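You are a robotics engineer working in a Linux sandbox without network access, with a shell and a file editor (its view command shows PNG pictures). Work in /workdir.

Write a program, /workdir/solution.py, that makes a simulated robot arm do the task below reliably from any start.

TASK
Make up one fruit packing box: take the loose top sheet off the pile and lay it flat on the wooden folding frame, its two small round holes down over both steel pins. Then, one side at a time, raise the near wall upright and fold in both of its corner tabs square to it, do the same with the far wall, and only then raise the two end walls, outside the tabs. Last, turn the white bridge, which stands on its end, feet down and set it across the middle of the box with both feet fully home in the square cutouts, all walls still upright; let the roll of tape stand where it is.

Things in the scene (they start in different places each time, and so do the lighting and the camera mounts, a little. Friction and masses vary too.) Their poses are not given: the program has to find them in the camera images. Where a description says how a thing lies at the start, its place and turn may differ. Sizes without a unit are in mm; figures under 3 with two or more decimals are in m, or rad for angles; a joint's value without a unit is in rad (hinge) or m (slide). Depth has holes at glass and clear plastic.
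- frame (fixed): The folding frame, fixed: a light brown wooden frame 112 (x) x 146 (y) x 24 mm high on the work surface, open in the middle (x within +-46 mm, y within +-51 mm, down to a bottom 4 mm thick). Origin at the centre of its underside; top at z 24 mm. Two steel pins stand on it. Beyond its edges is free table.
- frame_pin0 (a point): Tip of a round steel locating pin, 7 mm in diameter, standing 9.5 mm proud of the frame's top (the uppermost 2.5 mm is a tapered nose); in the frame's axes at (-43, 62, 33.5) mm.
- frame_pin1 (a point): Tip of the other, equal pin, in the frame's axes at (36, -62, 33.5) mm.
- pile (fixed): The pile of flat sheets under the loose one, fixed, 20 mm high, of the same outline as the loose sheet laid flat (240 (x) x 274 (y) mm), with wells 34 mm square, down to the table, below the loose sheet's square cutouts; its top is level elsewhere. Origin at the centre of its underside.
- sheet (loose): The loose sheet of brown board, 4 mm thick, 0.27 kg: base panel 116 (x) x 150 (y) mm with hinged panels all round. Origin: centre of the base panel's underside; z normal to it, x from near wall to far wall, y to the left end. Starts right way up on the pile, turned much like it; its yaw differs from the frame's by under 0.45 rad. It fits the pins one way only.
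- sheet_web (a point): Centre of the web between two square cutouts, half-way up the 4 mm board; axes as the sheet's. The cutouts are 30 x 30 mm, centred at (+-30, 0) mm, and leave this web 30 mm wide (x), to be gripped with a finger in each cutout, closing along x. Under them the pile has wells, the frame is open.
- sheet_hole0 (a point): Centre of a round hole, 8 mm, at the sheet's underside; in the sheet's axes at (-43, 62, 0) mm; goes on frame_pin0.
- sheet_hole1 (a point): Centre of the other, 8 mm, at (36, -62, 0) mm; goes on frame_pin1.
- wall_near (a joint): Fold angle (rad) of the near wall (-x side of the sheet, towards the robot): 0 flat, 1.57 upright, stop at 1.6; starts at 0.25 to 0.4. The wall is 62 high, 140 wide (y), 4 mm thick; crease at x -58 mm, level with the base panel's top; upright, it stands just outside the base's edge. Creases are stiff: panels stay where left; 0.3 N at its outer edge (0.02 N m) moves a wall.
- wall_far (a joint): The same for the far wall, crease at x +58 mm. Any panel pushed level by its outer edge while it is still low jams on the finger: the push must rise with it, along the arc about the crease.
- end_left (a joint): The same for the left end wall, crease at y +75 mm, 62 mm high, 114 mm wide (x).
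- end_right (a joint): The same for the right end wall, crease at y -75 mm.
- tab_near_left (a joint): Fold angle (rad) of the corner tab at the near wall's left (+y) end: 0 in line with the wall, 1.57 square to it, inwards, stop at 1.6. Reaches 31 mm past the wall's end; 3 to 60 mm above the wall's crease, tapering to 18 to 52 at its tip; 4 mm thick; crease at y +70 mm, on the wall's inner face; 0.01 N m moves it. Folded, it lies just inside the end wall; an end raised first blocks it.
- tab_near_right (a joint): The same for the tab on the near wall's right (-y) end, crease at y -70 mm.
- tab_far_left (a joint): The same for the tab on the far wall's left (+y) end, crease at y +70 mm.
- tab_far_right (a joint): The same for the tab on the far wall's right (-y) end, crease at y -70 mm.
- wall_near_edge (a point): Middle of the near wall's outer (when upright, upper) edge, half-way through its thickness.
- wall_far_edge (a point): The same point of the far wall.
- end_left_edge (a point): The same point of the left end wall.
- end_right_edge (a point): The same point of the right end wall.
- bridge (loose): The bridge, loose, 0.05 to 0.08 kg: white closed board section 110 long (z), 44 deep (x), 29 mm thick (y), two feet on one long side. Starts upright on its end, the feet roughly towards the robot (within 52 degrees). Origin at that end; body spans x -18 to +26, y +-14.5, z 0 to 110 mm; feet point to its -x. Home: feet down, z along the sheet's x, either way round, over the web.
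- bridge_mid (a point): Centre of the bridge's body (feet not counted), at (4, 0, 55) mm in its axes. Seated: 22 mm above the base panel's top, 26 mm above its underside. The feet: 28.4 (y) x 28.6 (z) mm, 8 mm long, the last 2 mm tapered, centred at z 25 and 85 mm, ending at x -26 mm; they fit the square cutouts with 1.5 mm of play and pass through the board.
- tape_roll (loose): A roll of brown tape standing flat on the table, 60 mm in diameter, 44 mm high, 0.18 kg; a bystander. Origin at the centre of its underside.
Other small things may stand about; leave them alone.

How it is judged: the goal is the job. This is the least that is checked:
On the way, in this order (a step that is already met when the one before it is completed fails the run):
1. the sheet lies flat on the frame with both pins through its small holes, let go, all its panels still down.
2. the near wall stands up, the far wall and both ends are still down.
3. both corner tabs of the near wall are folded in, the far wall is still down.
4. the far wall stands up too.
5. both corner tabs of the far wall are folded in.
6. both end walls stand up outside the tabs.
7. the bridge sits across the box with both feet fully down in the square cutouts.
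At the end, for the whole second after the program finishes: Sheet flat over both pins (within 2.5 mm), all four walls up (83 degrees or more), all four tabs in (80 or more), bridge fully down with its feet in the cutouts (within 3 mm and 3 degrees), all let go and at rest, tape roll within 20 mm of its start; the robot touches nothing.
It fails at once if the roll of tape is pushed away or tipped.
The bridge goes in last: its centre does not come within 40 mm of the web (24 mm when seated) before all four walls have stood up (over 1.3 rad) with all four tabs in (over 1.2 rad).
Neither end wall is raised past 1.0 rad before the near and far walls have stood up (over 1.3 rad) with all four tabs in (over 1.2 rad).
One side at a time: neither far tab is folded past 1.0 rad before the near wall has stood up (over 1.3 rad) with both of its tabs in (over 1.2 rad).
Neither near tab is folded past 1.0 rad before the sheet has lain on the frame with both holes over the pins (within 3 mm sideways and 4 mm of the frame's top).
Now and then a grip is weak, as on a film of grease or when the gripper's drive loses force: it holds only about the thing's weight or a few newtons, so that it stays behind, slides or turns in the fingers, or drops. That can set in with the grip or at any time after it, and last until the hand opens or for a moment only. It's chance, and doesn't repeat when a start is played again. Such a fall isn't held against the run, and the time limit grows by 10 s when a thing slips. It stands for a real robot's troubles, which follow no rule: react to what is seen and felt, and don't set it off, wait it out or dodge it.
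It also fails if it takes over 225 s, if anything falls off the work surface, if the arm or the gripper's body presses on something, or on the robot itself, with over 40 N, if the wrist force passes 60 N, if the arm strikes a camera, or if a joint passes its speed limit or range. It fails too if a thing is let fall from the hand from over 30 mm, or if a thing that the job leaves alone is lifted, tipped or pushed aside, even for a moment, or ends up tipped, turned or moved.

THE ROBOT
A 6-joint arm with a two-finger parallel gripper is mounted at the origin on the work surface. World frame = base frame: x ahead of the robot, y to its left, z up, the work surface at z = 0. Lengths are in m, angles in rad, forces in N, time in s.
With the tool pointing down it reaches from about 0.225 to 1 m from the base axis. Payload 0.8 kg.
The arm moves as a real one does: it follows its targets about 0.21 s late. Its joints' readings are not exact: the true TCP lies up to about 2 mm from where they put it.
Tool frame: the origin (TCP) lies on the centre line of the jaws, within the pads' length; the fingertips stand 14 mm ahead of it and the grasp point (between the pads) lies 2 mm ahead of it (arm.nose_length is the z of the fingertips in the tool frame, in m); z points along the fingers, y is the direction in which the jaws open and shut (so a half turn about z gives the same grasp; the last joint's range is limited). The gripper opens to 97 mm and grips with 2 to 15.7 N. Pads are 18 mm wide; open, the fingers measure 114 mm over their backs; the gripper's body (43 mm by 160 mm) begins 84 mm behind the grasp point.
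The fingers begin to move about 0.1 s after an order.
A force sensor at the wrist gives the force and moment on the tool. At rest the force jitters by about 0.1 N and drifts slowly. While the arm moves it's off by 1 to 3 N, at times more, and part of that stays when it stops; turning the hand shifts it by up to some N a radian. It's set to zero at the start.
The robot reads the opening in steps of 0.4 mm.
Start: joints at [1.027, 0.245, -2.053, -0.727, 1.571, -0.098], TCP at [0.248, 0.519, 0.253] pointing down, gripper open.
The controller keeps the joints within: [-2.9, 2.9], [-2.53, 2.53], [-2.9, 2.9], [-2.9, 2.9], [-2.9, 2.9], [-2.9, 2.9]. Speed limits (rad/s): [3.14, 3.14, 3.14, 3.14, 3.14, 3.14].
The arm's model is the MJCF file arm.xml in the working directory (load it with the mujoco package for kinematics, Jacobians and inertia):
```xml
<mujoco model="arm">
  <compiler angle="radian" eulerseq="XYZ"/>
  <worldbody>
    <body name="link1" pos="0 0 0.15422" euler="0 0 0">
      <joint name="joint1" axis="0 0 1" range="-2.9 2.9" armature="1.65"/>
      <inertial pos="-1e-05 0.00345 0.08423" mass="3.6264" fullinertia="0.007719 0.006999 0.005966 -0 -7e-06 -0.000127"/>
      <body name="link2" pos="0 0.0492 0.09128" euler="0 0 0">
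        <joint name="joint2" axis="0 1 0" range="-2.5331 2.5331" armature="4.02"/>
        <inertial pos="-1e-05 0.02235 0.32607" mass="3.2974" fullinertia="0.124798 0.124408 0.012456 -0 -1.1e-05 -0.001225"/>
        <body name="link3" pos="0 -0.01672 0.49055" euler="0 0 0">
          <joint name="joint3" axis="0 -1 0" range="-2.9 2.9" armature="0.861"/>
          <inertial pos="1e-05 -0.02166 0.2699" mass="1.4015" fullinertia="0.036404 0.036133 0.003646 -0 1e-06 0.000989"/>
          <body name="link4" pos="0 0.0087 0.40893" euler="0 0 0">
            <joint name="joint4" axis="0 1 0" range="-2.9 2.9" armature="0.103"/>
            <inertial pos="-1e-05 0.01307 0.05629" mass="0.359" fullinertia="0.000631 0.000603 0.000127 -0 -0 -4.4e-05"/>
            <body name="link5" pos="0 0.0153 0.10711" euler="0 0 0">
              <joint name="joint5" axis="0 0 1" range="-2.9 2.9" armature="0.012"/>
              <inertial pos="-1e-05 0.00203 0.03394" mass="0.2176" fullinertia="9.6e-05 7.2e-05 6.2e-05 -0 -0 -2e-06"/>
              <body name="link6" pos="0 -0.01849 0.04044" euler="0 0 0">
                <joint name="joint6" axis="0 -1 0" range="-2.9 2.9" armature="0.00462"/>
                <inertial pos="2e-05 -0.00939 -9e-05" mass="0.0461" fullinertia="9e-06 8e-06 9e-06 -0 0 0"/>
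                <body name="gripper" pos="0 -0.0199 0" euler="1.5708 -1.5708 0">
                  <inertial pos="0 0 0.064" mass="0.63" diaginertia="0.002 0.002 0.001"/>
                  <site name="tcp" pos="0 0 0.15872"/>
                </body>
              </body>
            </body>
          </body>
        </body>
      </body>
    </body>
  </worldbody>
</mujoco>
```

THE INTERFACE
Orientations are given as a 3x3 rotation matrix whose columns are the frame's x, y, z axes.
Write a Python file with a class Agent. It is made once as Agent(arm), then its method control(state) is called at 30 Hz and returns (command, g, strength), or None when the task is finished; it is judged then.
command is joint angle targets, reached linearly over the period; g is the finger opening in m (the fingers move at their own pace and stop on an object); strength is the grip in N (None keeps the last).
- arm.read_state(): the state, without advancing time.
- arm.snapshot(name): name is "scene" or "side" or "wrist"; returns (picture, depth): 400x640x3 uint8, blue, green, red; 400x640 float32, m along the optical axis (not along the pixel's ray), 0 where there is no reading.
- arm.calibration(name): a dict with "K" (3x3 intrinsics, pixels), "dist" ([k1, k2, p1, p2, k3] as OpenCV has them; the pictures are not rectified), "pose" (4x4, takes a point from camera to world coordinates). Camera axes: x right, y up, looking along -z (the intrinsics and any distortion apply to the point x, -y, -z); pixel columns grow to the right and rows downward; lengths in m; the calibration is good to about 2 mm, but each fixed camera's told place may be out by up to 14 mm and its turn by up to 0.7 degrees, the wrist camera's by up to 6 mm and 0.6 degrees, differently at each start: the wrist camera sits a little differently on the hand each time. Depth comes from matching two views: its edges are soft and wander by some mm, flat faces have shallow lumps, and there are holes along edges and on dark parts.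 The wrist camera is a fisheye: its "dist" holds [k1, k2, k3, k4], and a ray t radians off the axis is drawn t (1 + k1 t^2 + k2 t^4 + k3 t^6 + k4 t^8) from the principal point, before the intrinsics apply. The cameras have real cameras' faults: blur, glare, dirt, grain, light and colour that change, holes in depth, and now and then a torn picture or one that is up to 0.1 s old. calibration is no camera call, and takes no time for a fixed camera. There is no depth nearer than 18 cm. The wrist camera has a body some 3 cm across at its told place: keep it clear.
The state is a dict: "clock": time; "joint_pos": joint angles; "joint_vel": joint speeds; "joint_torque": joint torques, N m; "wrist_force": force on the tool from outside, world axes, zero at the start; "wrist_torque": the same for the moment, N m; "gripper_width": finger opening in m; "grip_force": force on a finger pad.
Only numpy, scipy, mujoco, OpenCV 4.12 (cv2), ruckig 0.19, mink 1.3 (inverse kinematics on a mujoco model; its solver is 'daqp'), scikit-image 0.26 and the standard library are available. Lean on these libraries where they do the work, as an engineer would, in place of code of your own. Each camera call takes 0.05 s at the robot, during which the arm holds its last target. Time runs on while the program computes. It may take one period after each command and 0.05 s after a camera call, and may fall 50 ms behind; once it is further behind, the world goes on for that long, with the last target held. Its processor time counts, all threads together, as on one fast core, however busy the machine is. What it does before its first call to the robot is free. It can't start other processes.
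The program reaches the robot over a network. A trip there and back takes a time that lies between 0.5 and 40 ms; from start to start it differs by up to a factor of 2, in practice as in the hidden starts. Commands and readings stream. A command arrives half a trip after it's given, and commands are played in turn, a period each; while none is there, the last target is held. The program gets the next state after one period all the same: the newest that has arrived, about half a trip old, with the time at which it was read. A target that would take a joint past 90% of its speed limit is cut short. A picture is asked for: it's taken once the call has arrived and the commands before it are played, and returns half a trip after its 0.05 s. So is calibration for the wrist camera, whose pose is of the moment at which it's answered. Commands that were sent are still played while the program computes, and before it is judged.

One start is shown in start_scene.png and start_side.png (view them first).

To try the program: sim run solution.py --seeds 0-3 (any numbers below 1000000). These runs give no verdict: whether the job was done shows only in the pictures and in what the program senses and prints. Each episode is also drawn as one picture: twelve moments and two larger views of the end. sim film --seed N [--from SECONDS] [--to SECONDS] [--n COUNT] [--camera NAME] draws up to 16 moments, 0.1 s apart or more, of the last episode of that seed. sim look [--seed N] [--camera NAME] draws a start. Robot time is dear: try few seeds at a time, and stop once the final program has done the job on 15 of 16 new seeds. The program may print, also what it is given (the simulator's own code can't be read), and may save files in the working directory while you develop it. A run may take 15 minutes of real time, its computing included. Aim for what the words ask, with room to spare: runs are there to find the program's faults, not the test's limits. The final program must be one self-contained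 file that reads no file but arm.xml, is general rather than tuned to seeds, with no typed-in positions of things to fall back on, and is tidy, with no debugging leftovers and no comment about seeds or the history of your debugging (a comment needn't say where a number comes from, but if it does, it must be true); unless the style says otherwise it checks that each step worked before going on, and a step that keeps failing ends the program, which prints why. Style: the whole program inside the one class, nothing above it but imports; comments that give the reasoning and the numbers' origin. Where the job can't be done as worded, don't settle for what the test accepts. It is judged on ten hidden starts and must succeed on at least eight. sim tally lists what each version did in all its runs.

View /workdir/start_scene.png

View /workdir/start_side.png

```bash
cd /workdir; ls -la; cat arm.xml | head -5; sim --help; sim run --help; sim film --help; sim look --help; nproc; python -V
```

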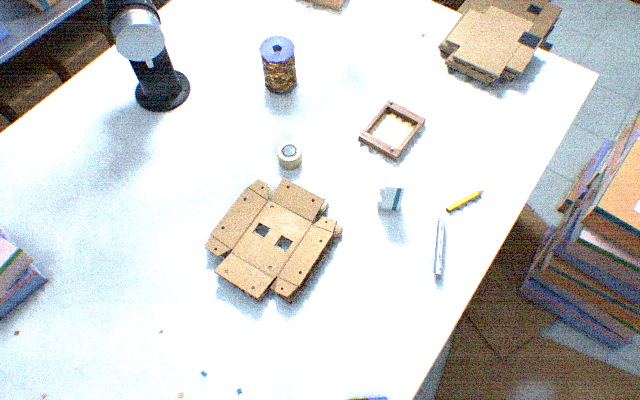

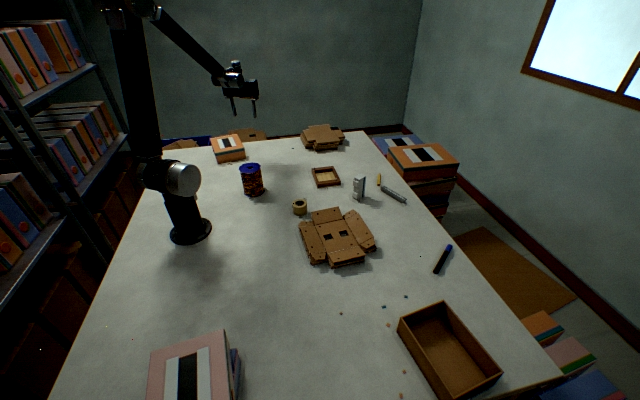

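```text
total 696
drwxr-xr-x  3 agent agent   4096 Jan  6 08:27 .
drwxr-xr-x 23 root  root    4096 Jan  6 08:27 ..
-rw-r--r--  1 agent agent   2066 Jan  1  1970 arm.xml
drwxr-xr-x  2 agent agent   4096 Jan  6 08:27 pics
-rw-r--r--  1 agent agent 335861 Jan  1  1970 start_scene.png
-rw-r--r--  1 agent agent 358115 Jan  1  1970 start_side.png
<mujoco model="arm">
  <compiler angle="radian" eulerseq="XYZ"/>
  <worldbody>
    <body name="link1" pos="0 0 0.15422" euler="0 0 0">
      <joint name="joint1" axis="0 0 1" range="-2.9 2.9" armature="1.65"/>
usage: sim [-h] {run,look,film,tally} ...

positional arguments:
  {run,look,film,tally}

options:
  -h, --help            show this help message and exit
usage: sim run [-h] [--seeds SEEDS] [--film] program

positional arguments:
  program

options:
  -h, --help     show this help message and exit
  --seeds SEEDS
  --film
usage: sim film [-h] [--seed SEED] [--from START] [--to STOP] [--n N]
                [--camera CAMERA]

options:
  -h, --help       show this help message and exit
  --seed SEED
  --from START
  --to STOP
  --n N
  --camera CAMERA
usage: sim look [-h] [--seed SEED] [--camera CAMERA]

options:
  -h, --help       show this help message and exit
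  --seed SEED
  --camera CAMERA
4
Python 3.13.15
```

```bash
cd /workdir; ls pics; for s in 1 2 3; do sim look --seed $s; done; sim look --seed 1 --camera wrist; sim tally; ls -la pics; pip list 2>/dev/null
```

```text
picture: /workdir/pics/look_1.png
picture: /workdir/pics/look_2.png
picture: /workdir/pics/look_3.png
picture: /workdir/pics/look_4.png
no runs yet
total 1216
drwxr-xr-x 2 agent agent   4096 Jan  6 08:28 .
drwxr-xr-x 3 agent agent   4096 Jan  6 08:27 ..
-rw-r--r-- 1 agent agent 369357 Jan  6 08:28 look_1.png
-rw-r--r-- 1 agent agent 363438 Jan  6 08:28 look_2.png
-rw-r--r-- 1 agent agent 370340 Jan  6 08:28 look_3.png
-rw-r--r-- 1 agent agent 125338 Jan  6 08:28 look_4.png
```

View /workdir/pics/look_1.png

View /workdir/pics/look_2.png

View /workdir/pics/look_3.png

View /workdir/pics/look_4.png

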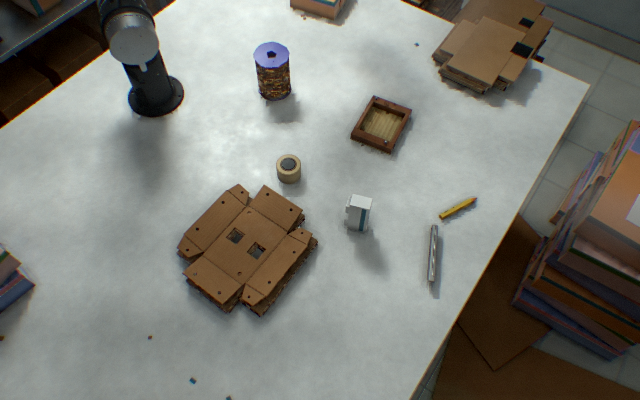

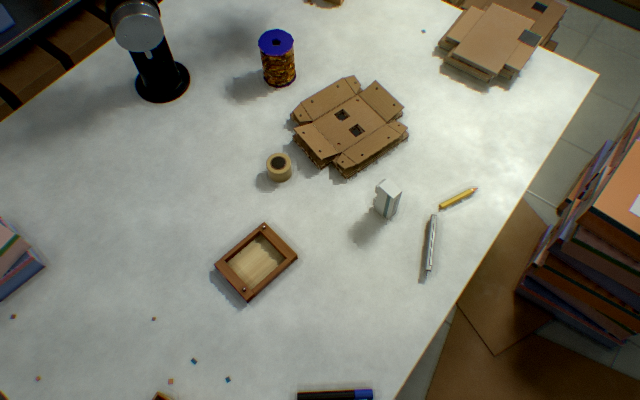

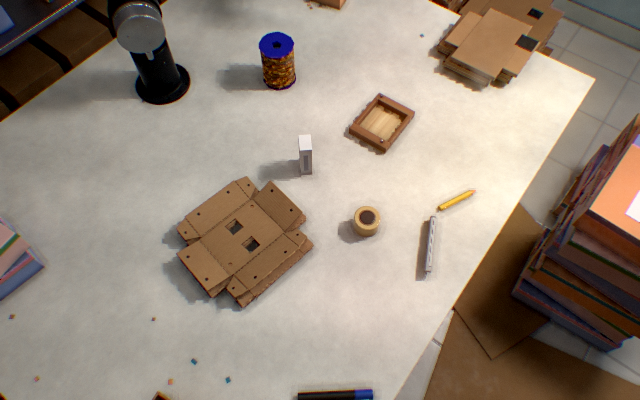

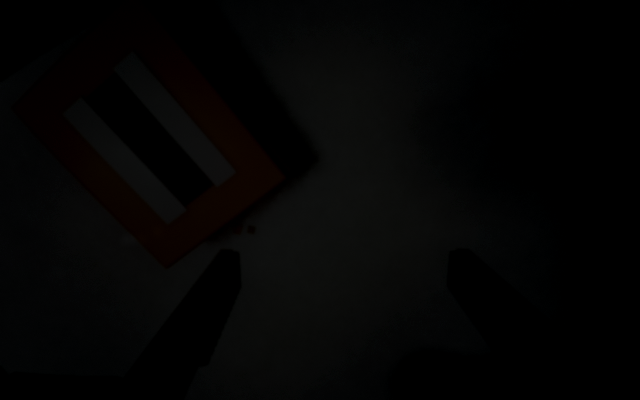

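```bash
mkdir -p /workdir/dev/data; cd /workdir; cat > dev/probe0.py <<'E'
import numpy as np, pickle, time, os
class Agent:
    def __init__(s, arm):
        s.arm=arm
        print([a for a in dir(arm) if not a.startswith('_')], arm.nose_length, os.getcwd())
    def control(s, st):
        out={'st':st}
        print(st)
        for n in ('scene','side','wrist'):
            out[n]=[s.arm.snapshot(n) for _ in range(3)]
            out[n+'_cal']=s.arm.calibration(n)
            print(n,out[n+'_cal'], s.arm.read_state()['clock'])
        k=len(os.listdir('dev/data'))
        pickle.dump(out,open(f'dev/data/p0_{k}.pkl','wb'))
        return None
E
time sim run dev/probe0.py --seeds 0-3; ls dev/data
```

```text
seed 0: ran (1.93 s)
  peaks (forces smoothed over 0.04 s; joint_speed as a share of its limit): {'wrist_N': 0.02, 'joint_speed': 0.0}
  printed:
    ['IKError', 'calibration', 'nose_length', 'read_state', 'snapshot'] 0.014 /workdir
    {'clock': 0.0, 'joint_pos': array([ 1.02658649,  0.2457882 , -2.05321297, -0.72615356,  1.57080023,
           -0.09843453]), 'joint_vel': array([ 0.00191088, -0.00136476, -0.00412345, -0.00183918, -0.00340529,
            0.00016922]), 'joint_torque': array([ 5.06856158e-02, -1.34798298e+01,  8.00111041e+00, -1.55596982e+00,
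           -1.22368479e-02,  2.47671500e-02]), 'wrist_force': array([0., 0., 0.]), 'wrist_torque': array([-4.04107623e-05, -5.68592336e-04,  3.43947417e-04]), 'grip_force': 0.0, 'gripper_width': 0.09639}
    scene {'K': array([[489.59,   0.  , 316.41],
           [  0.  , 489.59, 177.19],
           [  0.  ,   0.  ,   1.  ]]), 'dist': array([0., 0., 0., 0., 0.]), 'pose': array([[ 7.97498934e-01, -5.17579552e-01,  3.10011059e-01,
             8.84936674e-01],
           [ 6.03319902e-01,  6.83532986e-01, -4.10837867e-01,
            -4.63686139e-01],
           [ 7.38494675e-04,  5.14678603e-01,  8.57382872e-01,
             1.05350266e+00],
           [ 0.00000000e+00,  0.00000000e+00,  0.00000000e+00,
             1.00000000e+00]])} 0.2
    side {'K': array([[290.1       ,   0.        , 326.88333333],
           [  0.        , 290.1       , 200.46666667],
           [  0.        ,   0.        ,   1.        ]]), 'dist': array([0., 0., 0., 0., 0.]), 'pose': array([[ 0.97394785,  0.13008773, -0.18574923,  0.33116045],
           [-0.22676944,  0.56268348, -0.79496096, -0.90958359],
           [ 0.00110336,  0.81637276,  0.57752428,  0.71757805],
           [ 0.        ,  0.        ,  0.        ,  1.        ]])} 0.4
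    wrist {'K': array([[352.83333333,   0.        , 319.5       ],
           [  0.        , 353.72222222, 199.5       ],
           [  0.        ,   0.        ,   1.        ]]), 'dist': array([ 0.36997,  1.08953, -2.08584,  0.91086]), 'pose': array([[ 9.02119000e-01,  4.15884145e-01,  1.14985601e-01,
             2.64747961e-01],
           [-4.31487306e-01,  8.69572155e-01,  2.40131156e-01,
             5.90166724e-01],
           [-1.21536069e-04, -2.66241705e-01,  9.63906292e-01,
             3.89439404e-01],
           [ 0.00000000e+00,  0.00000000e+00,  0.00000000e+00,
             1.00000000e+00]])} 0.625
seed 1: ran (2.07 s)
  peaks (forces smoothed over 0.04 s; joint_speed as a share of its limit): {'wrist_N': 0.02, 'joint_speed': 0.0}
  printed:
    ['IKError', 'calibration', 'nose_length', 'read_state', 'snapshot'] 0.014 /workdir
    {'clock': 0.0, 'joint_pos': array([ 1.02660245,  0.24580282, -2.05323522, -0.72616944,  1.57080474,
           -0.09839233]), 'joint_vel': array([-0.0007637 ,  0.00052064, -0.00355301, -0.00039046,  0.00403724,
            0.00354392]), 'joint_torque': array([  0.06408974, -13.56088449,   8.03170328,  -1.54679029,
             0.0560676 ,   0.05760359]), 'wrist_force': array([0., 0., 0.]), 'wrist_torque': array([0.00659031, 0.00439329, 0.0024833 ]), 'grip_force': 0.0, 'gripper_width': 0.09639}
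    scene {'K': array([[489.59,   0.  , 316.41],
           [  0.  , 489.59, 177.19],
           [  0.  ,   0.  ,   1.  ]]), 'dist': array([0., 0., 0., 0., 0.]), 'pose': array([[ 0.80717824, -0.50044694,  0.31307531,  0.89119102],
           [ 0.59024012,  0.67619514, -0.44088176, -0.48276313],
           [ 0.00893792,  0.54065977,  0.84119387,  1.0074664 ],
           [ 0.        ,  0.        ,  0.        ,  1.        ]])} 0.225
    side {'K': array([[290.1       ,   0.        , 326.88333333],
           [  0.        , 290.1       , 200.46666667],
           [  0.        ,   0.        ,   1.        ]]), 'dist': array([0., 0., 0., 0., 0.]), 'pose': array([[ 0.96801969,  0.16719857, -0.18703615,  0.33095033],
           [-0.24961855,  0.5674214 , -0.78468053, -0.89608629],
           [-0.02506914,  0.8062739 ,  0.59101095,  0.7329578 ],
           [ 0.        ,  0.        ,  0.        ,  1.        ]])} 0.475
    wrist {'K': array([[352.83333333,   0.        , 319.5       ],
           [  0.        , 353.72222222, 199.5       ],
           [  0.        ,   0.        ,   1.        ]]), 'dist': array([ 0.36997,  1.08953, -2.08584,  0.91086]), 'pose': array([[ 9.02119215e-01,  4.15883618e-01,  1.14985815e-01,
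             2.64743411e-01],
           [-4.31486855e-01,  8.69572318e-01,  2.40131377e-01,
             5.90169544e-01],
           [-1.21775734e-04, -2.66241997e-01,  9.63906211e-01,
             3.89443137e-01],
           [ 0.00000000e+00,  0.00000000e+00,  0.00000000e+00,
             1.00000000e+00]])} 0.75
seed 2: ran (1.93 s)
  peaks (forces smoothed over 0.04 s; joint_speed as a share of its limit): {'wrist_N': 0.02, 'joint_speed': 0.0}
  printed:
    ['IKError', 'calibration', 'nose_length', 'read_state', 'snapshot'] 0.014 /workdir
    {'clock': 0.0, 'joint_pos': array([ 1.02662392,  0.24580337, -2.05322496, -0.72615505,  1.57078738,
           -0.09837953]), 'joint_vel': array([-0.00124601, -0.00189414,  0.00220923,  0.00116597,  0.00216318,
           -0.0026747 ]), 'joint_torque': array([ 5.09076692e-02, -1.36153703e+01,  7.99869483e+00, -1.55720206e+00,
           -6.62813640e-03, -4.44828241e-02]), 'wrist_force': array([0., 0., 0.]), 'wrist_torque': array([-0.00010117,  0.00095743,  0.00072199]), 'grip_force': 0.0, 'gripper_width': 0.09639}
    scene {'K': array([[489.59,   0.  , 316.41],
           [  0.  , 489.59, 177.19],
           [  0.  ,   0.  ,   1.  ]]), 'dist': array([0., 0., 0., 0., 0.]), 'pose': array([[ 0.79230266, -0.52195662,  0.31593953,  0.90168142],
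           [ 0.61008132,  0.68417533, -0.39963096, -0.45108338],
           [-0.00756801,  0.50937748,  0.86050991,  1.03134017],
           [ 0.        ,  0.        ,  0.        ,  1.        ]])} 0.2
    side {'K': array([[290.1       ,   0.        , 326.88333333],
           [  0.        , 290.1       , 200.46666667],
           [  0.        ,   0.        ,   1.        ]]), 'dist': array([0., 0., 0., 0., 0.]), 'pose': array([[ 0.96965672,  0.13590373, -0.20321421,  0.32943698],
           [-0.24402139,  0.58841612, -0.77085669, -0.88722666],
           [ 0.01481222,  0.79705498,  0.60372506,  0.7561294 ],
           [ 0.        ,  0.        ,  0.        ,  1.        ]])} 0.4
    wrist {'K': array([[352.83333333,   0.        , 319.5       ],
           [  0.        , 353.72222222, 199.5       ],
           [  0.        ,   0.        ,   1.        ]]), 'dist': array([ 0.36997,  1.08953, -2.08584,  0.91086]), 'pose': array([[ 9.02119000e-01,  4.15884145e-01,  1.14985601e-01,
             2.64733634e-01],
           [-4.31487306e-01,  8.69572155e-01,  2.40131156e-01,
             5.90166755e-01],
           [-1.21536069e-04, -2.66241705e-01,  9.63906292e-01,
             3.89446754e-01],
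           [ 0.00000000e+00,  0.00000000e+00,  0.00000000e+00,
             1.00000000e+00]])} 0.625
seed 3: ran (2.03 s)
  peaks (forces smoothed over 0.04 s; joint_speed as a share of its limit): {'wrist_N': 0.02, 'joint_speed': 0.0}
  printed:
    ['IKError', 'calibration', 'nose_length', 'read_state', 'snapshot'] 0.014 /workdir
    {'clock': 0.0, 'joint_pos': array([ 1.02660845,  0.2458005 , -2.0532409 , -0.72615686,  1.57082621,
           -0.09840073]), 'joint_vel': array([-0.00188296,  0.00177129,  0.00017299,  0.00193587, -0.00094442,
           -0.00176643]), 'joint_torque': array([-8.26806085e-04, -1.37069120e+01,  7.98476945e+00, -1.48785523e+00,
            2.25402211e-02, -8.82181725e-03]), 'wrist_force': array([0., 0., 0.]), 'wrist_torque': array([-0.00518818,  0.00081261,  0.00395508]), 'grip_force': 0.0, 'gripper_width': 0.09639}
    scene {'K': array([[489.59,   0.  , 316.41],
           [  0.  , 489.59, 177.19],
           [  0.  ,   0.  ,   1.  ]]), 'dist': array([0., 0., 0., 0., 0.]), 'pose': array([[ 0.79027292, -0.5262665 ,  0.31386667,  0.90350832],
           [ 0.61274748,  0.68126057, -0.40053034, -0.46471738],
           [-0.00303928,  0.50884929,  0.86085025,  1.03319419],
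           [ 0.        ,  0.        ,  0.        ,  1.        ]])} 0.225
    side {'K': array([[290.1       ,   0.        , 326.88333333],
           [  0.        , 290.1       , 200.46666667],
           [  0.        ,   0.        ,   1.        ]]), 'dist': array([0., 0., 0., 0., 0.]), 'pose': array([[ 0.97000823,  0.13260624, -0.20371456,  0.31052826],
           [-0.24271907,  0.57356415, -0.78237563, -0.87806029],
           [ 0.01309548,  0.80835621,  0.588548  ,  0.7220471 ],
           [ 0.        ,  0.        ,  0.        ,  1.        ]])} 0.4667
    wrist {'K': array([[352.83333333,   0.        , 319.5       ],
           [  0.        , 353.72222222, 199.5       ],
           [  0.        ,   0.        ,   1.        ]]), 'dist': array([ 0.36997,  1.08953, -2.08584,  0.91086]), 'pose': array([[ 9.02119091e-01,  4.15883942e-01,  1.14985617e-01,
             2.64744125e-01],
           [-4.31487115e-01,  8.69572212e-01,  2.40131293e-01,
             5.90167647e-01],
           [-1.21548251e-04, -2.66241836e-01,  9.63906256e-01,
             3.89441818e-01],
           [ 0.00000000e+00,  0.00000000e+00,  0.00000000e+00,
             1.00000000e+00]])} 0.725
4 run
p0_0.pkl
p0_1.pkl
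p0_2.pkl
p0_3.pkl

real	0m5.792s
user	0m0.024s
sys	0m0.000s
```

```bash
cd /workdir; cat > dev/u.py <<'E'
import numpy as np, cv2, pickle, mujoco
np.set_printoptions(precision=4,suppress=True,linewidth=160)
M=mujoco.MjModel.from_xml_path('/workdir/arm.xml'); D=mujoco.MjData(M)
def fk(q):
    D.qpos[:]=q; mujoco.mj_kinematics(M,D); T=np.eye(4); T[:3,:3]=D.site_xmat[0].reshape(3,3); T[:3,3]=D.site_xpos[0]; return T
def rays(cal):
    u,v=np.meshgrid(np.arange(640.),np.arange(400.)); K=cal['K']
    x=(u-K[0,2])/K[0,0]; y=(v-K[1,2])/K[1,1]
    if len(cal['dist'])==4:
        k=cal['dist']; t=np.linspace(0,1.2,2000); r=t*(1+k[0]*t**2+k[1]*t**4+k[2]*t**6+k[3]*t**8)
        rr=np.hypot(x,y); th=np.interp(rr,r,t); s=np.tan(th)/np.maximum(rr,1e-9); x=x*s;y=y*s
    return np.stack([x,-y,-np.ones_like(x)],-1)
def cloud(d,cal,pose=None):
    P=cal['pose'] if pose is None else pose
    return (rays(cal)*d[...,None])@P[:3,:3].T+P[:3,3]
def hm(z,valid,lo=-.01,hi=.06):
    c=cv2.applyColorMap(np.clip((z-lo)/(hi-lo)*255,0,255).astype('u1'),cv2.COLORMAP_TURBO); c[~valid]=0; return c
E
cat > dev/a.py <<'E'
from u import *
rows=[]
for k in (0,3):
    o=pickle.load(open(f'data/p0_{k}.pkl','rb'))
    print(np.linalg.inv(fk(o['st']['joint_pos']))@o['wrist_cal']['pose'], fk(o['st']['joint_pos']))
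    r=[]
    for n in ('scene','side','wrist'):
        im,d=o[n][0]; P=cloud(d,o[n+'_cal']); r.append(hm(P[...,2],d>0,-.03,.12))
    rows.append(np.hstack(r))
    rows.append(np.hstack([o[n][2][0] for n in ('scene','side','wrist')]))
cv2.imwrite('a.png',np.vstack(rows))
k=o['wrist_cal']['dist'];t=np.linspace(0,1.3,14);print(np.c_[t,t*(1+k[0]*t**2+k[1]*t**4+k[2]*t**6+k[3]*t**8)])
E
cd dev; python a.py
```

View /workdir/dev/a.png

```text
[[-0.0003  0.9645  0.2642  0.0719]
 [ 1.      0.0004 -0.     -0.0156]
 [-0.0001  0.2642 -0.9645 -0.1379]
 [ 0.      0.      0.      1.    ]] [[ 0.4312  0.9023 -0.0011  0.2477]
 [ 0.9023 -0.4312 -0.0018  0.5184]
 [-0.0021 -0.0002 -1.      0.2517]
 [ 0.      0.      0.      1.    ]]
[[-0.0004  0.9644  0.2643  0.0719]
 [ 1.      0.0004  0.     -0.0156]
 [-0.0001  0.2643 -0.9644 -0.1378]
 [ 0.      0.      0.      1.    ]] [[ 0.4312  0.9023 -0.0011  0.2477]
 [ 0.9023 -0.4312 -0.0018  0.5184]
 [-0.002  -0.0002 -1.      0.2517]
 [ 0.      0.      0.      1.    ]]
[[0.     0.    ]
 [0.1    0.1004]
 [0.2    0.2033]
 [0.3    0.3122]
 [0.4    0.4317]
 [0.5    0.5658]
 [0.6    0.7154]
 [0.7    0.875 ]
 [0.8    1.0313]
 [0.9    1.1683]
 [1.     1.2845]
 [1.1    1.4302]
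 [1.2    1.7763]
 [1.3    2.7291]]
```

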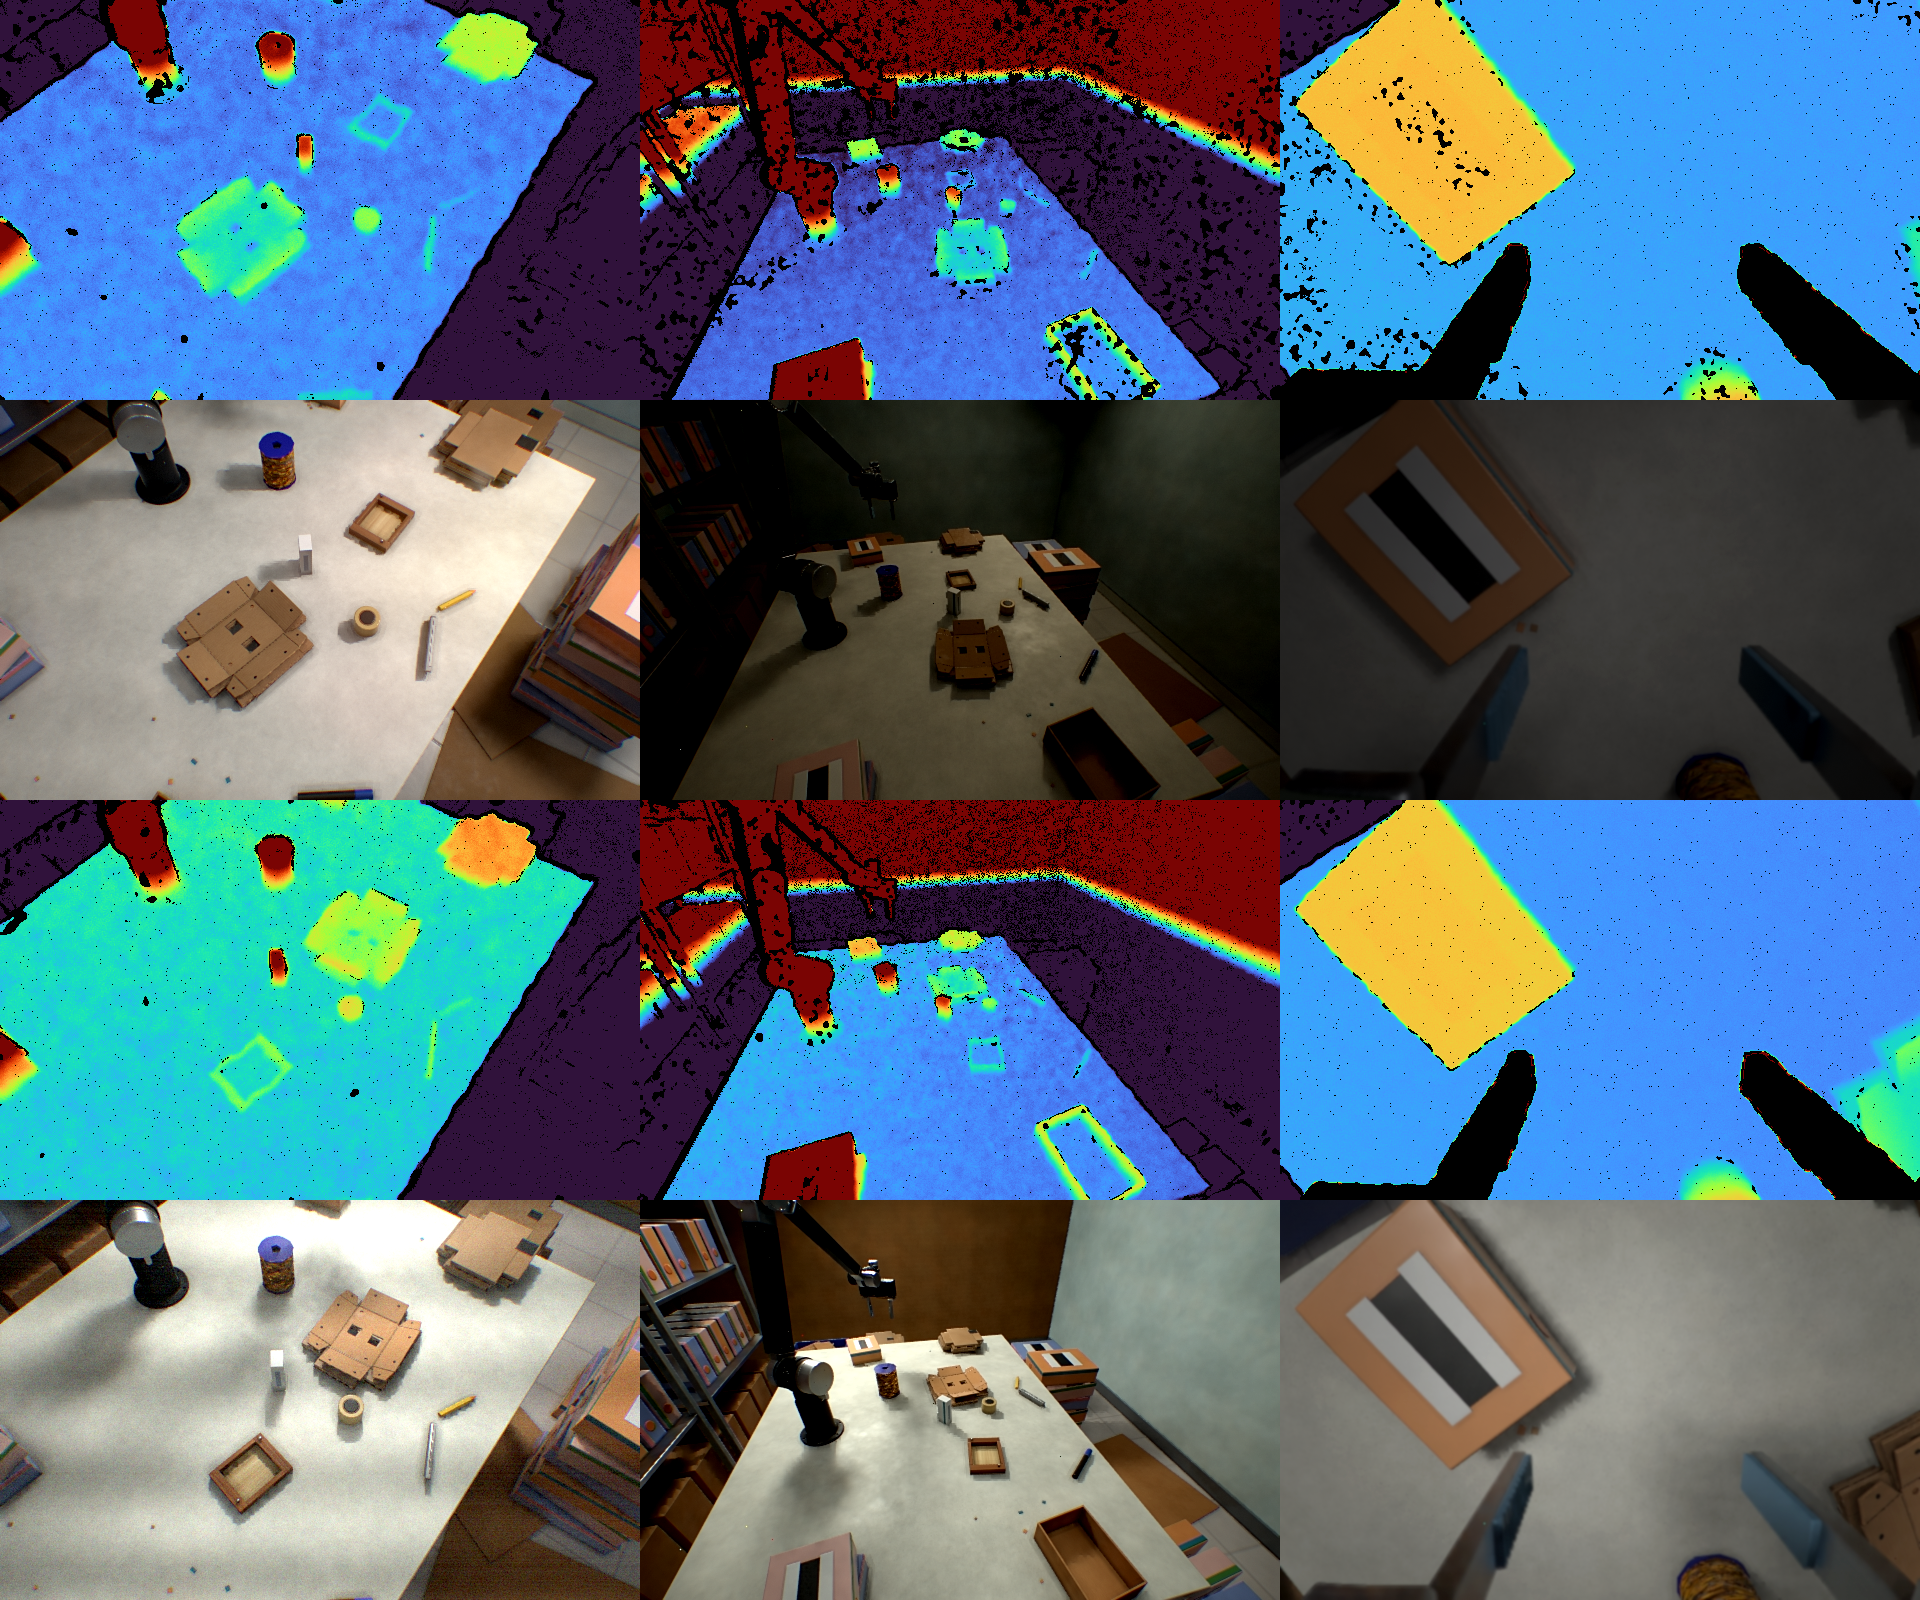

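```bash
cd /workdir/dev; cat > b.py <<'E'
from u import *
from scipy import ndimage as ndi
rows=[]
for k in range(4):
    o=pickle.load(open(f'data/p0_{k}.pkl','rb'))
    ds=np.array([x[1] for x in o['scene']]); print('temporal',np.std((ds[0]-ds[1])[(ds>0).all(0)&(ds[0]<1.5)]))
    d=ds.sum(0)/np.maximum((ds>0).sum(0),1)
    P=cloud(d,o['scene_cal'])[d>0]
    m=(abs(P[:,2])<.04)&(P[:,0]>.1)&(P[:,0]<.9)&(abs(P[:,1])<.6)
    Q=P[m]; A=np.c_[Q[:,:2],np.ones(len(Q))]; w=abs(Q[:,2]-np.median(Q[:,2]))<.015
    for t in (.01,.006,.004): c=np.linalg.lstsq(A[w],Q[w,2],rcond=None)[0]; w=abs(A@c-Q[:,2])<t
    print(c,np.std((A@c-Q[:,2])[w]))
    P[:,2]-=P[:,:2]@c[:2]+c[2]
    g=.004;H=np.full((250,350),-1.); i=((P[:,0])/g).astype(int); j=((P[:,1]+.7)/g).astype(int); m=(i>=0)&(i<250)&(j>=0)&(j<350)
    np.maximum.at(H,(i[m],j[m]),P[m,2])
    im=cv2.resize(hm(H,H>-.1,-.01,.12)[::-1,::-1],None,fx=2.5,fy=2.5,interpolation=0)
    for t in range(0,11): cv2.line(im,(0,int(t*62.5)),(874,int(t*62.5)),(90,90,90))
    for t in range(0,15): cv2.line(im,(int(t*62.5),0),(int(t*62.5),625),(90,90,90))
    rows.append(im)
cv2.imwrite('a.png',np.vstack([np.hstack(rows[:2]),np.hstack(rows[2:])]))
E
python b.py
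```

View /workdir/dev/a.png

```text
temporal 0.0044696573
[ 0.003  -0.0039 -0.006 ] 0.0017703303361484687
temporal 0.00456437
[0.0004 0.0115 0.0007] 0.0017395805886811582
temporal 0.0044724206
[ 0.0023  0.0066 -0.0075] 0.001778654416620752
temporal 0.004449388
[-0.0074  0.0082  0.0197] 0.0017716471131826834
```

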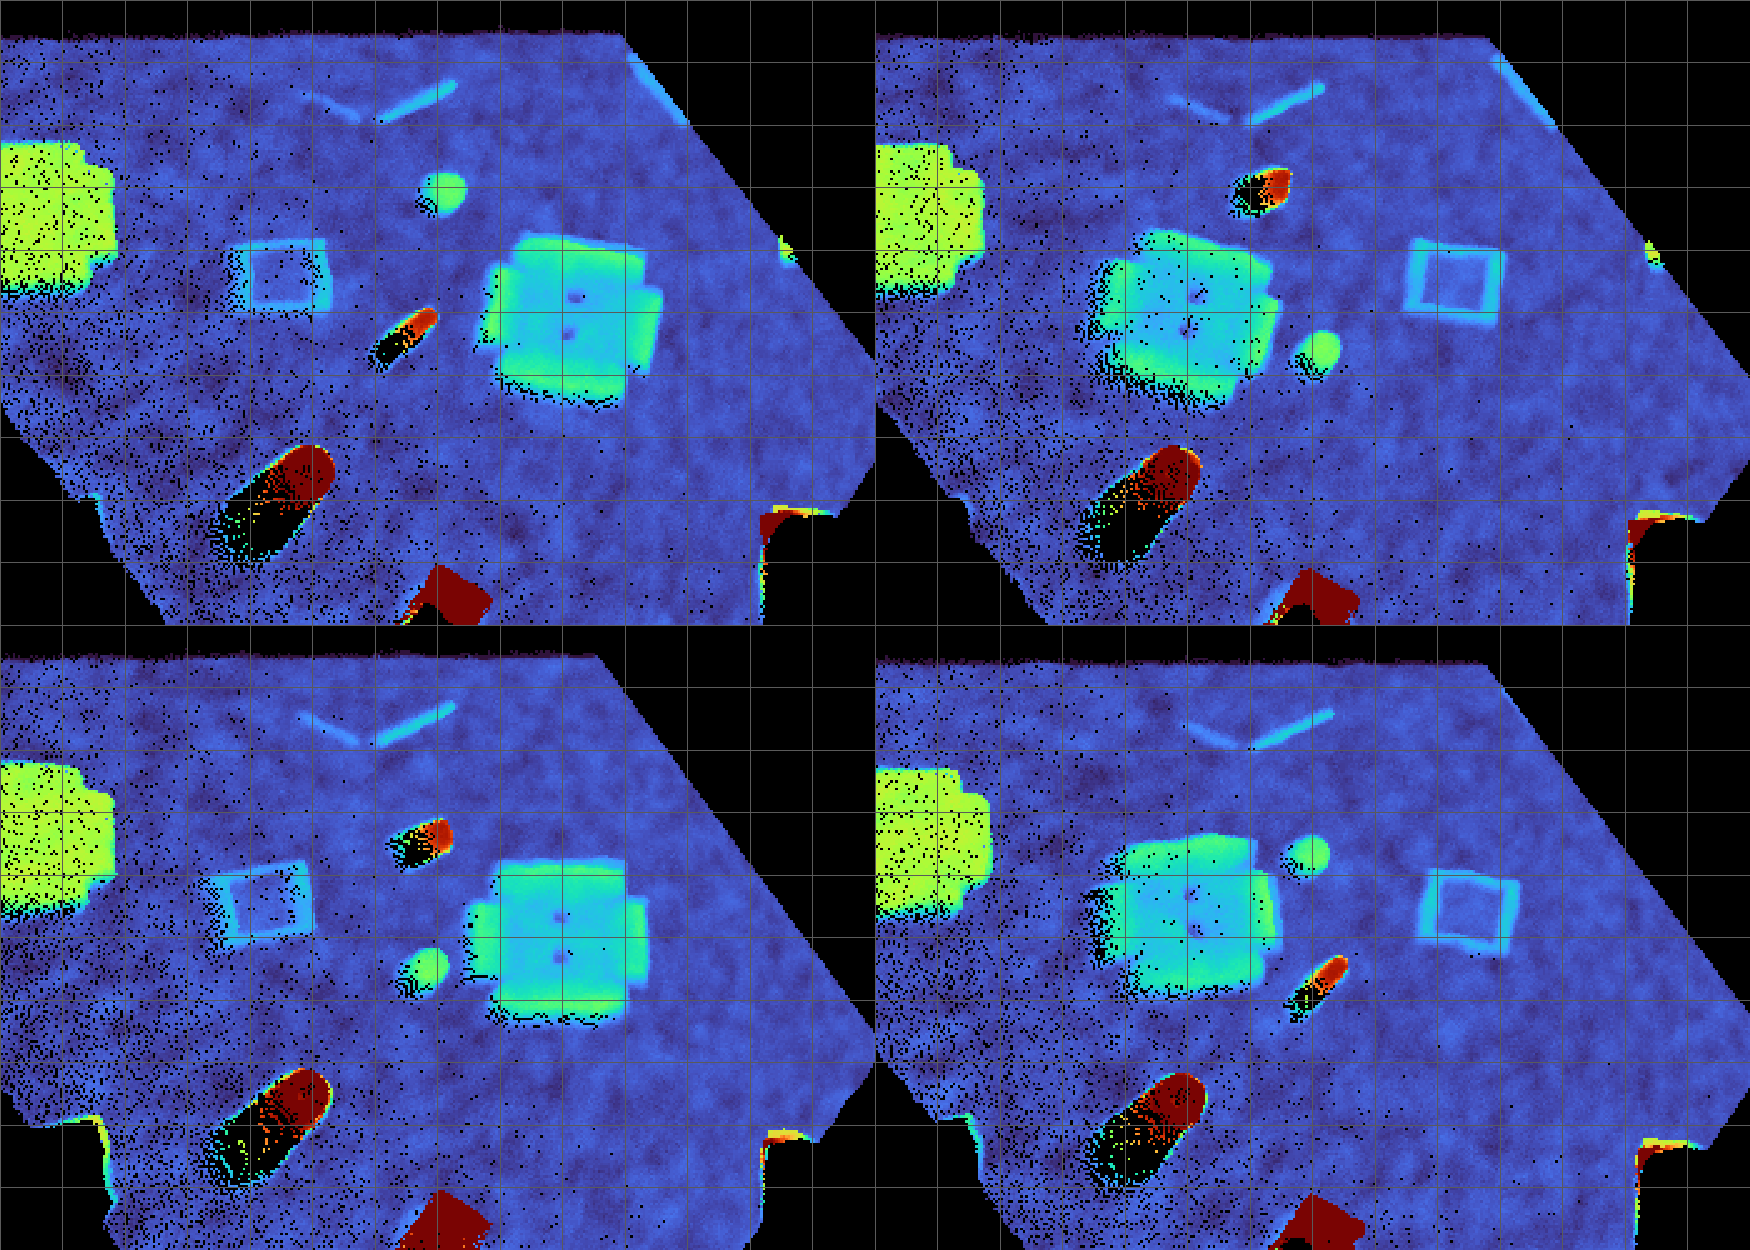

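```bash
cd /workdir/dev; python -c "
import mink,inspect,ruckig
print(inspect.signature(mink.solve_ik)); print(inspect.signature(mink.FrameTask.__init__)); print([a for a in dir(ruckig.Trajectory) if a[0]!='_'])"
cat > core.py <<'E'
import cv2
import mink
import mujoco
import numpy as np
import ruckig
from scipy import ndimage, optimize
from scipy.spatial.transform import Rotation


class Agent:
    DT = 1 / 30

    def __init__(self, arm):
        self.arm = arm
        cv2.setNumThreads(1)
        self.model = mujoco.MjModel.from_xml_path("arm.xml")
        self.config = mink.Configuration(self.model)
        self.ik_task = mink.FrameTask("tcp", "site", position_cost=1.0, orientation_cost=0.3)
        self.opening, self.strength = 0.097, 15.7
        self.sag = np.zeros(6)
        self.steps = None

    def control(self, state):
        self.state = state
        if self.steps is None:
            self.q = np.array(state["joint_pos"])
            self.steps = self.job()
        try:
            next(self.steps)
        except StopIteration:
            return None
        return self.q + self.sag, self.opening, self.strength

    @staticmethod
    def pose(p=(0, 0, 0), yaw=0.0, rot=None):
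        T = np.eye(4)
        T[:3, :3] = Rotation.from_euler("z", yaw).as_matrix() if rot is None else rot
        T[:3, 3] = p
        return T

    def down(self, p, yaw):
        return self.pose(p, yaw) @ np.diag([1.0, -1, -1, 1])

    def fk(self, q):
        self.config.update(q)
        return self.config.get_transform_frame_to_world("tcp", "site").as_matrix()

    def ik(self, T, q):
        self.config.update(q)
        self.ik_task.set_target(mink.SE3.from_matrix(T))
        for _ in range(60):
            step = mink.solve_ik(self.config, [self.ik_task], 1.0, "daqp", damping=1e-6)
            size = np.abs(step).max()
            self.config.integrate_inplace(step * min(1, 0.3 / (size + 1e-12)), 1.0)
            if size < 1e-3:
                break
        return self.config.q.copy()

    def solve(self, T):
        az = np.arctan2(T[1, 3], T[0, 3])
        x = T[:3, 0]
        q6 = (az - np.arctan2(x[1], x[0]) + np.pi) % (2 * np.pi) - np.pi
        return self.ik(T, np.array([az, 0.25, -2.05, -0.73, 1.57, np.clip(q6, -2.8, 2.8)]))

    def swing(self, q):
        inp = ruckig.InputParameter(6)
        inp.current_position, inp.target_position = list(self.q), list(q)
        inp.max_velocity = [1.2, 1.2, 1.2, 1.8, 1.8, 2.2]
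        inp.max_acceleration = [2.5, 2.5, 2.5, 5, 5, 6]
        inp.max_jerk = [15] * 3 + [30] * 3
        inp.synchronization = ruckig.Synchronization.Phase
        traj = ruckig.Trajectory(6)
        ruckig.Ruckig(6).calculate(inp, traj)
        for t in np.arange(self.DT, traj.duration + self.DT, self.DT):
            self.q = np.array(traj.at_time(min(t, traj.duration))[0])
            yield

    def wait(self, s):
        for _ in range(round(s / self.DT)):
            yield

    def survey(self):
        cal = self.arm.calibration("scene")
        ds = np.array([self.arm.snapshot("scene")[1] for _ in range(3)])
        d = ds.sum(0) / np.maximum((ds > 0).sum(0), 1)
        v, u = np.nonzero(d)
        K = cal["K"]
        P = np.c_[(u - K[0, 2]) / K[0, 0], (K[1, 2] - v) / K[1, 1], -np.ones(len(u))] * d[v, u, None]
        P = P @ cal["pose"][:3, :3].T + cal["pose"][:3, 3]
        P = P[(P[:, 0] > 0.1) & (P[:, 0] < 0.9) & (abs(P[:, 1]) < 0.6) & (P[:, 2] > -0.05)]
        Q = P[::7]
        A = np.c_[Q[:, :2], np.ones(len(Q))]
        w = abs(Q[:, 2] - np.median(Q[:, 2])) < 0.015
        for t in (0.01, 0.006, 0.004):
            c = np.linalg.lstsq(A[w], Q[w, 2], rcond=None)[0]
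            w = abs(A @ c - Q[:, 2]) < t
        P[:, 2] -= P[:, :2] @ c[:2] + c[2]
        g = 0.005
        H = np.full((160, 240), -1, np.float32)
        np.maximum.at(H, (((P[:, 0] - 0.1) / g).astype(int), ((P[:, 1] + 0.6) / g).astype(int)), P[:, 2])
        H = np.where(H > -1, H, ndimage.median_filter(H, 3)).clip(0, None)

        def match(fn, half, yaws):
            n = int(half / g)
            X, Y = np.mgrid[-n:n + 1, -n:n + 1] * g
            best = []
            for a in yaws:
                t = fn(np.cos(a) * X + np.sin(a) * Y, np.cos(a) * Y - np.sin(a) * X).astype("f4")
                m = np.isfinite(t)
                r = cv2.matchTemplate(H, np.nan_to_num(t), cv2.TM_SQDIFF, mask=m.astype("f4"))
                i, j = np.unravel_index(r.argmin(), r.shape)
                best.append((np.sqrt(r.min() / m.sum()), 0.1 + (i + n + .5) * g, -0.6 + (j + n + .5) * g, a))
            return min(best)

        def frame(x, y):
            x, y = abs(x), abs(y)
            h = np.where((x < .046) & (y < .051), .004, np.where((x < .056) & (y < .073), .024, 0))
            return np.where((x < .08) & (y < .097), h, np.nan)

        def sheet(x, y):
            x, y = abs(x), abs(y)
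            h = .024 + .33 * np.maximum(0, np.maximum(x - .058, (y - .075) * (x < .058)))
            h = h * (((x < .118) & (y < .1)) | ((x < .057) & (y < .135)))
            return np.where((x < .135) & (y < .15), h, np.nan)

        def post(r, h):
            return lambda x, y: np.where(np.hypot(x, y) < r, h, np.where(abs(np.hypot(x, y) - r - .025) < .006, 0, np.nan))
        yaws = np.arange(-.8, .81, .1)
        return match(frame, .12, yaws), match(sheet, .17, yaws), match(post(.016, .105), .05, [0]), match(post(.025, .044), .06, [0])
E
cat > t.py <<'E'
from u import *
import os,time; os.chdir('..')
from core import Agent
class A:
    def __init__(s,o): s.o=o; s.i=0
    def calibration(s,n): return s.o[n+'_cal']
    def snapshot(s,n): s.i+=1; return s.o[n][s.i%3]
for k in range(4):
    a=Agent(A(pickle.load(open(f'dev/data/p0_{k}.pkl','rb')))); t=time.time(); print(np.array(a.survey()),time.time()-t)
t=time.time();q=a.solve(a.down([.5,.2,.15],1.5));print(q,a.fk(q),time.time()-t)
t=time.time();q=a.ik(a.down([.505,.2,.15],1.5),q);print(time.time()-t)
E
python t.py
```

```text
(configuration: mink.configuration.Configuration, tasks: Sequence[mink.tasks.task.BaseTask], dt: float, solver: str, damping: float = 1e-12, safety_break: bool = False, limits: Optional[Sequence[mink.limits.limit.Limit]] = None, constraints: Optional[Sequence[mink.tasks.task.Task]] = None, **kwargs) -> numpy.ndarray
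(self, frame_name: 'str | int', frame_type: 'str', position_cost: 'npt.ArrayLike', orientation_cost: 'npt.ArrayLike', gain: 'float' = 1.0, lm_damping: 'float' = 0.0)
['at_time', 'degrees_of_freedom', 'duration', 'get_first_time_at_position', 'independent_min_durations', 'intermediate_durations', 'position_extrema', 'profiles']
[[ 0.0067  0.5575  0.2475  0.1   ]
 [ 0.0091  0.4925 -0.2125 -0.2   ]
 [ 0.0166  0.4825  0.0325  0.    ]
 [ 0.0029  0.6925 -0.0075  0.    ]] 0.10823893547058105
[[ 0.0065  0.5525 -0.2275 -0.1   ]
 [ 0.0094  0.4975  0.1975 -0.3   ]
 [ 0.0156  0.7025  0.0575  0.    ]
 [ 0.0044  0.4325 -0.0075  0.    ]] 0.09943079948425293
[[ 0.0069  0.5575  0.2775  0.2   ]
 [ 0.0099  0.4975 -0.1975 -0.    ]
 [ 0.0148  0.6625  0.0075  0.    ]
 [ 0.0041  0.4475  0.0225  0.    ]] 0.09591913223266602
[[ 0.0062  0.5425 -0.2525 -0.2   ]
 [ 0.0089  0.5375  0.1975  0.1   ]
 [ 0.0168  0.4425 -0.0275  0.    ]
 [ 0.0033  0.6325  0.0075  0.    ]] 0.10545921325683594
[ 0.2754  0.3816 -2.234  -1.0448  1.5708 -1.2246] [[ 0.0707  0.9975 -0.      0.5   ]
 [ 0.9975 -0.0707 -0.      0.2   ]
 [-0.     -0.     -1.      0.15  ]
 [ 0.      0.      0.      1.    ]] 0.0020225048065185547
0.0004227161407470703
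```

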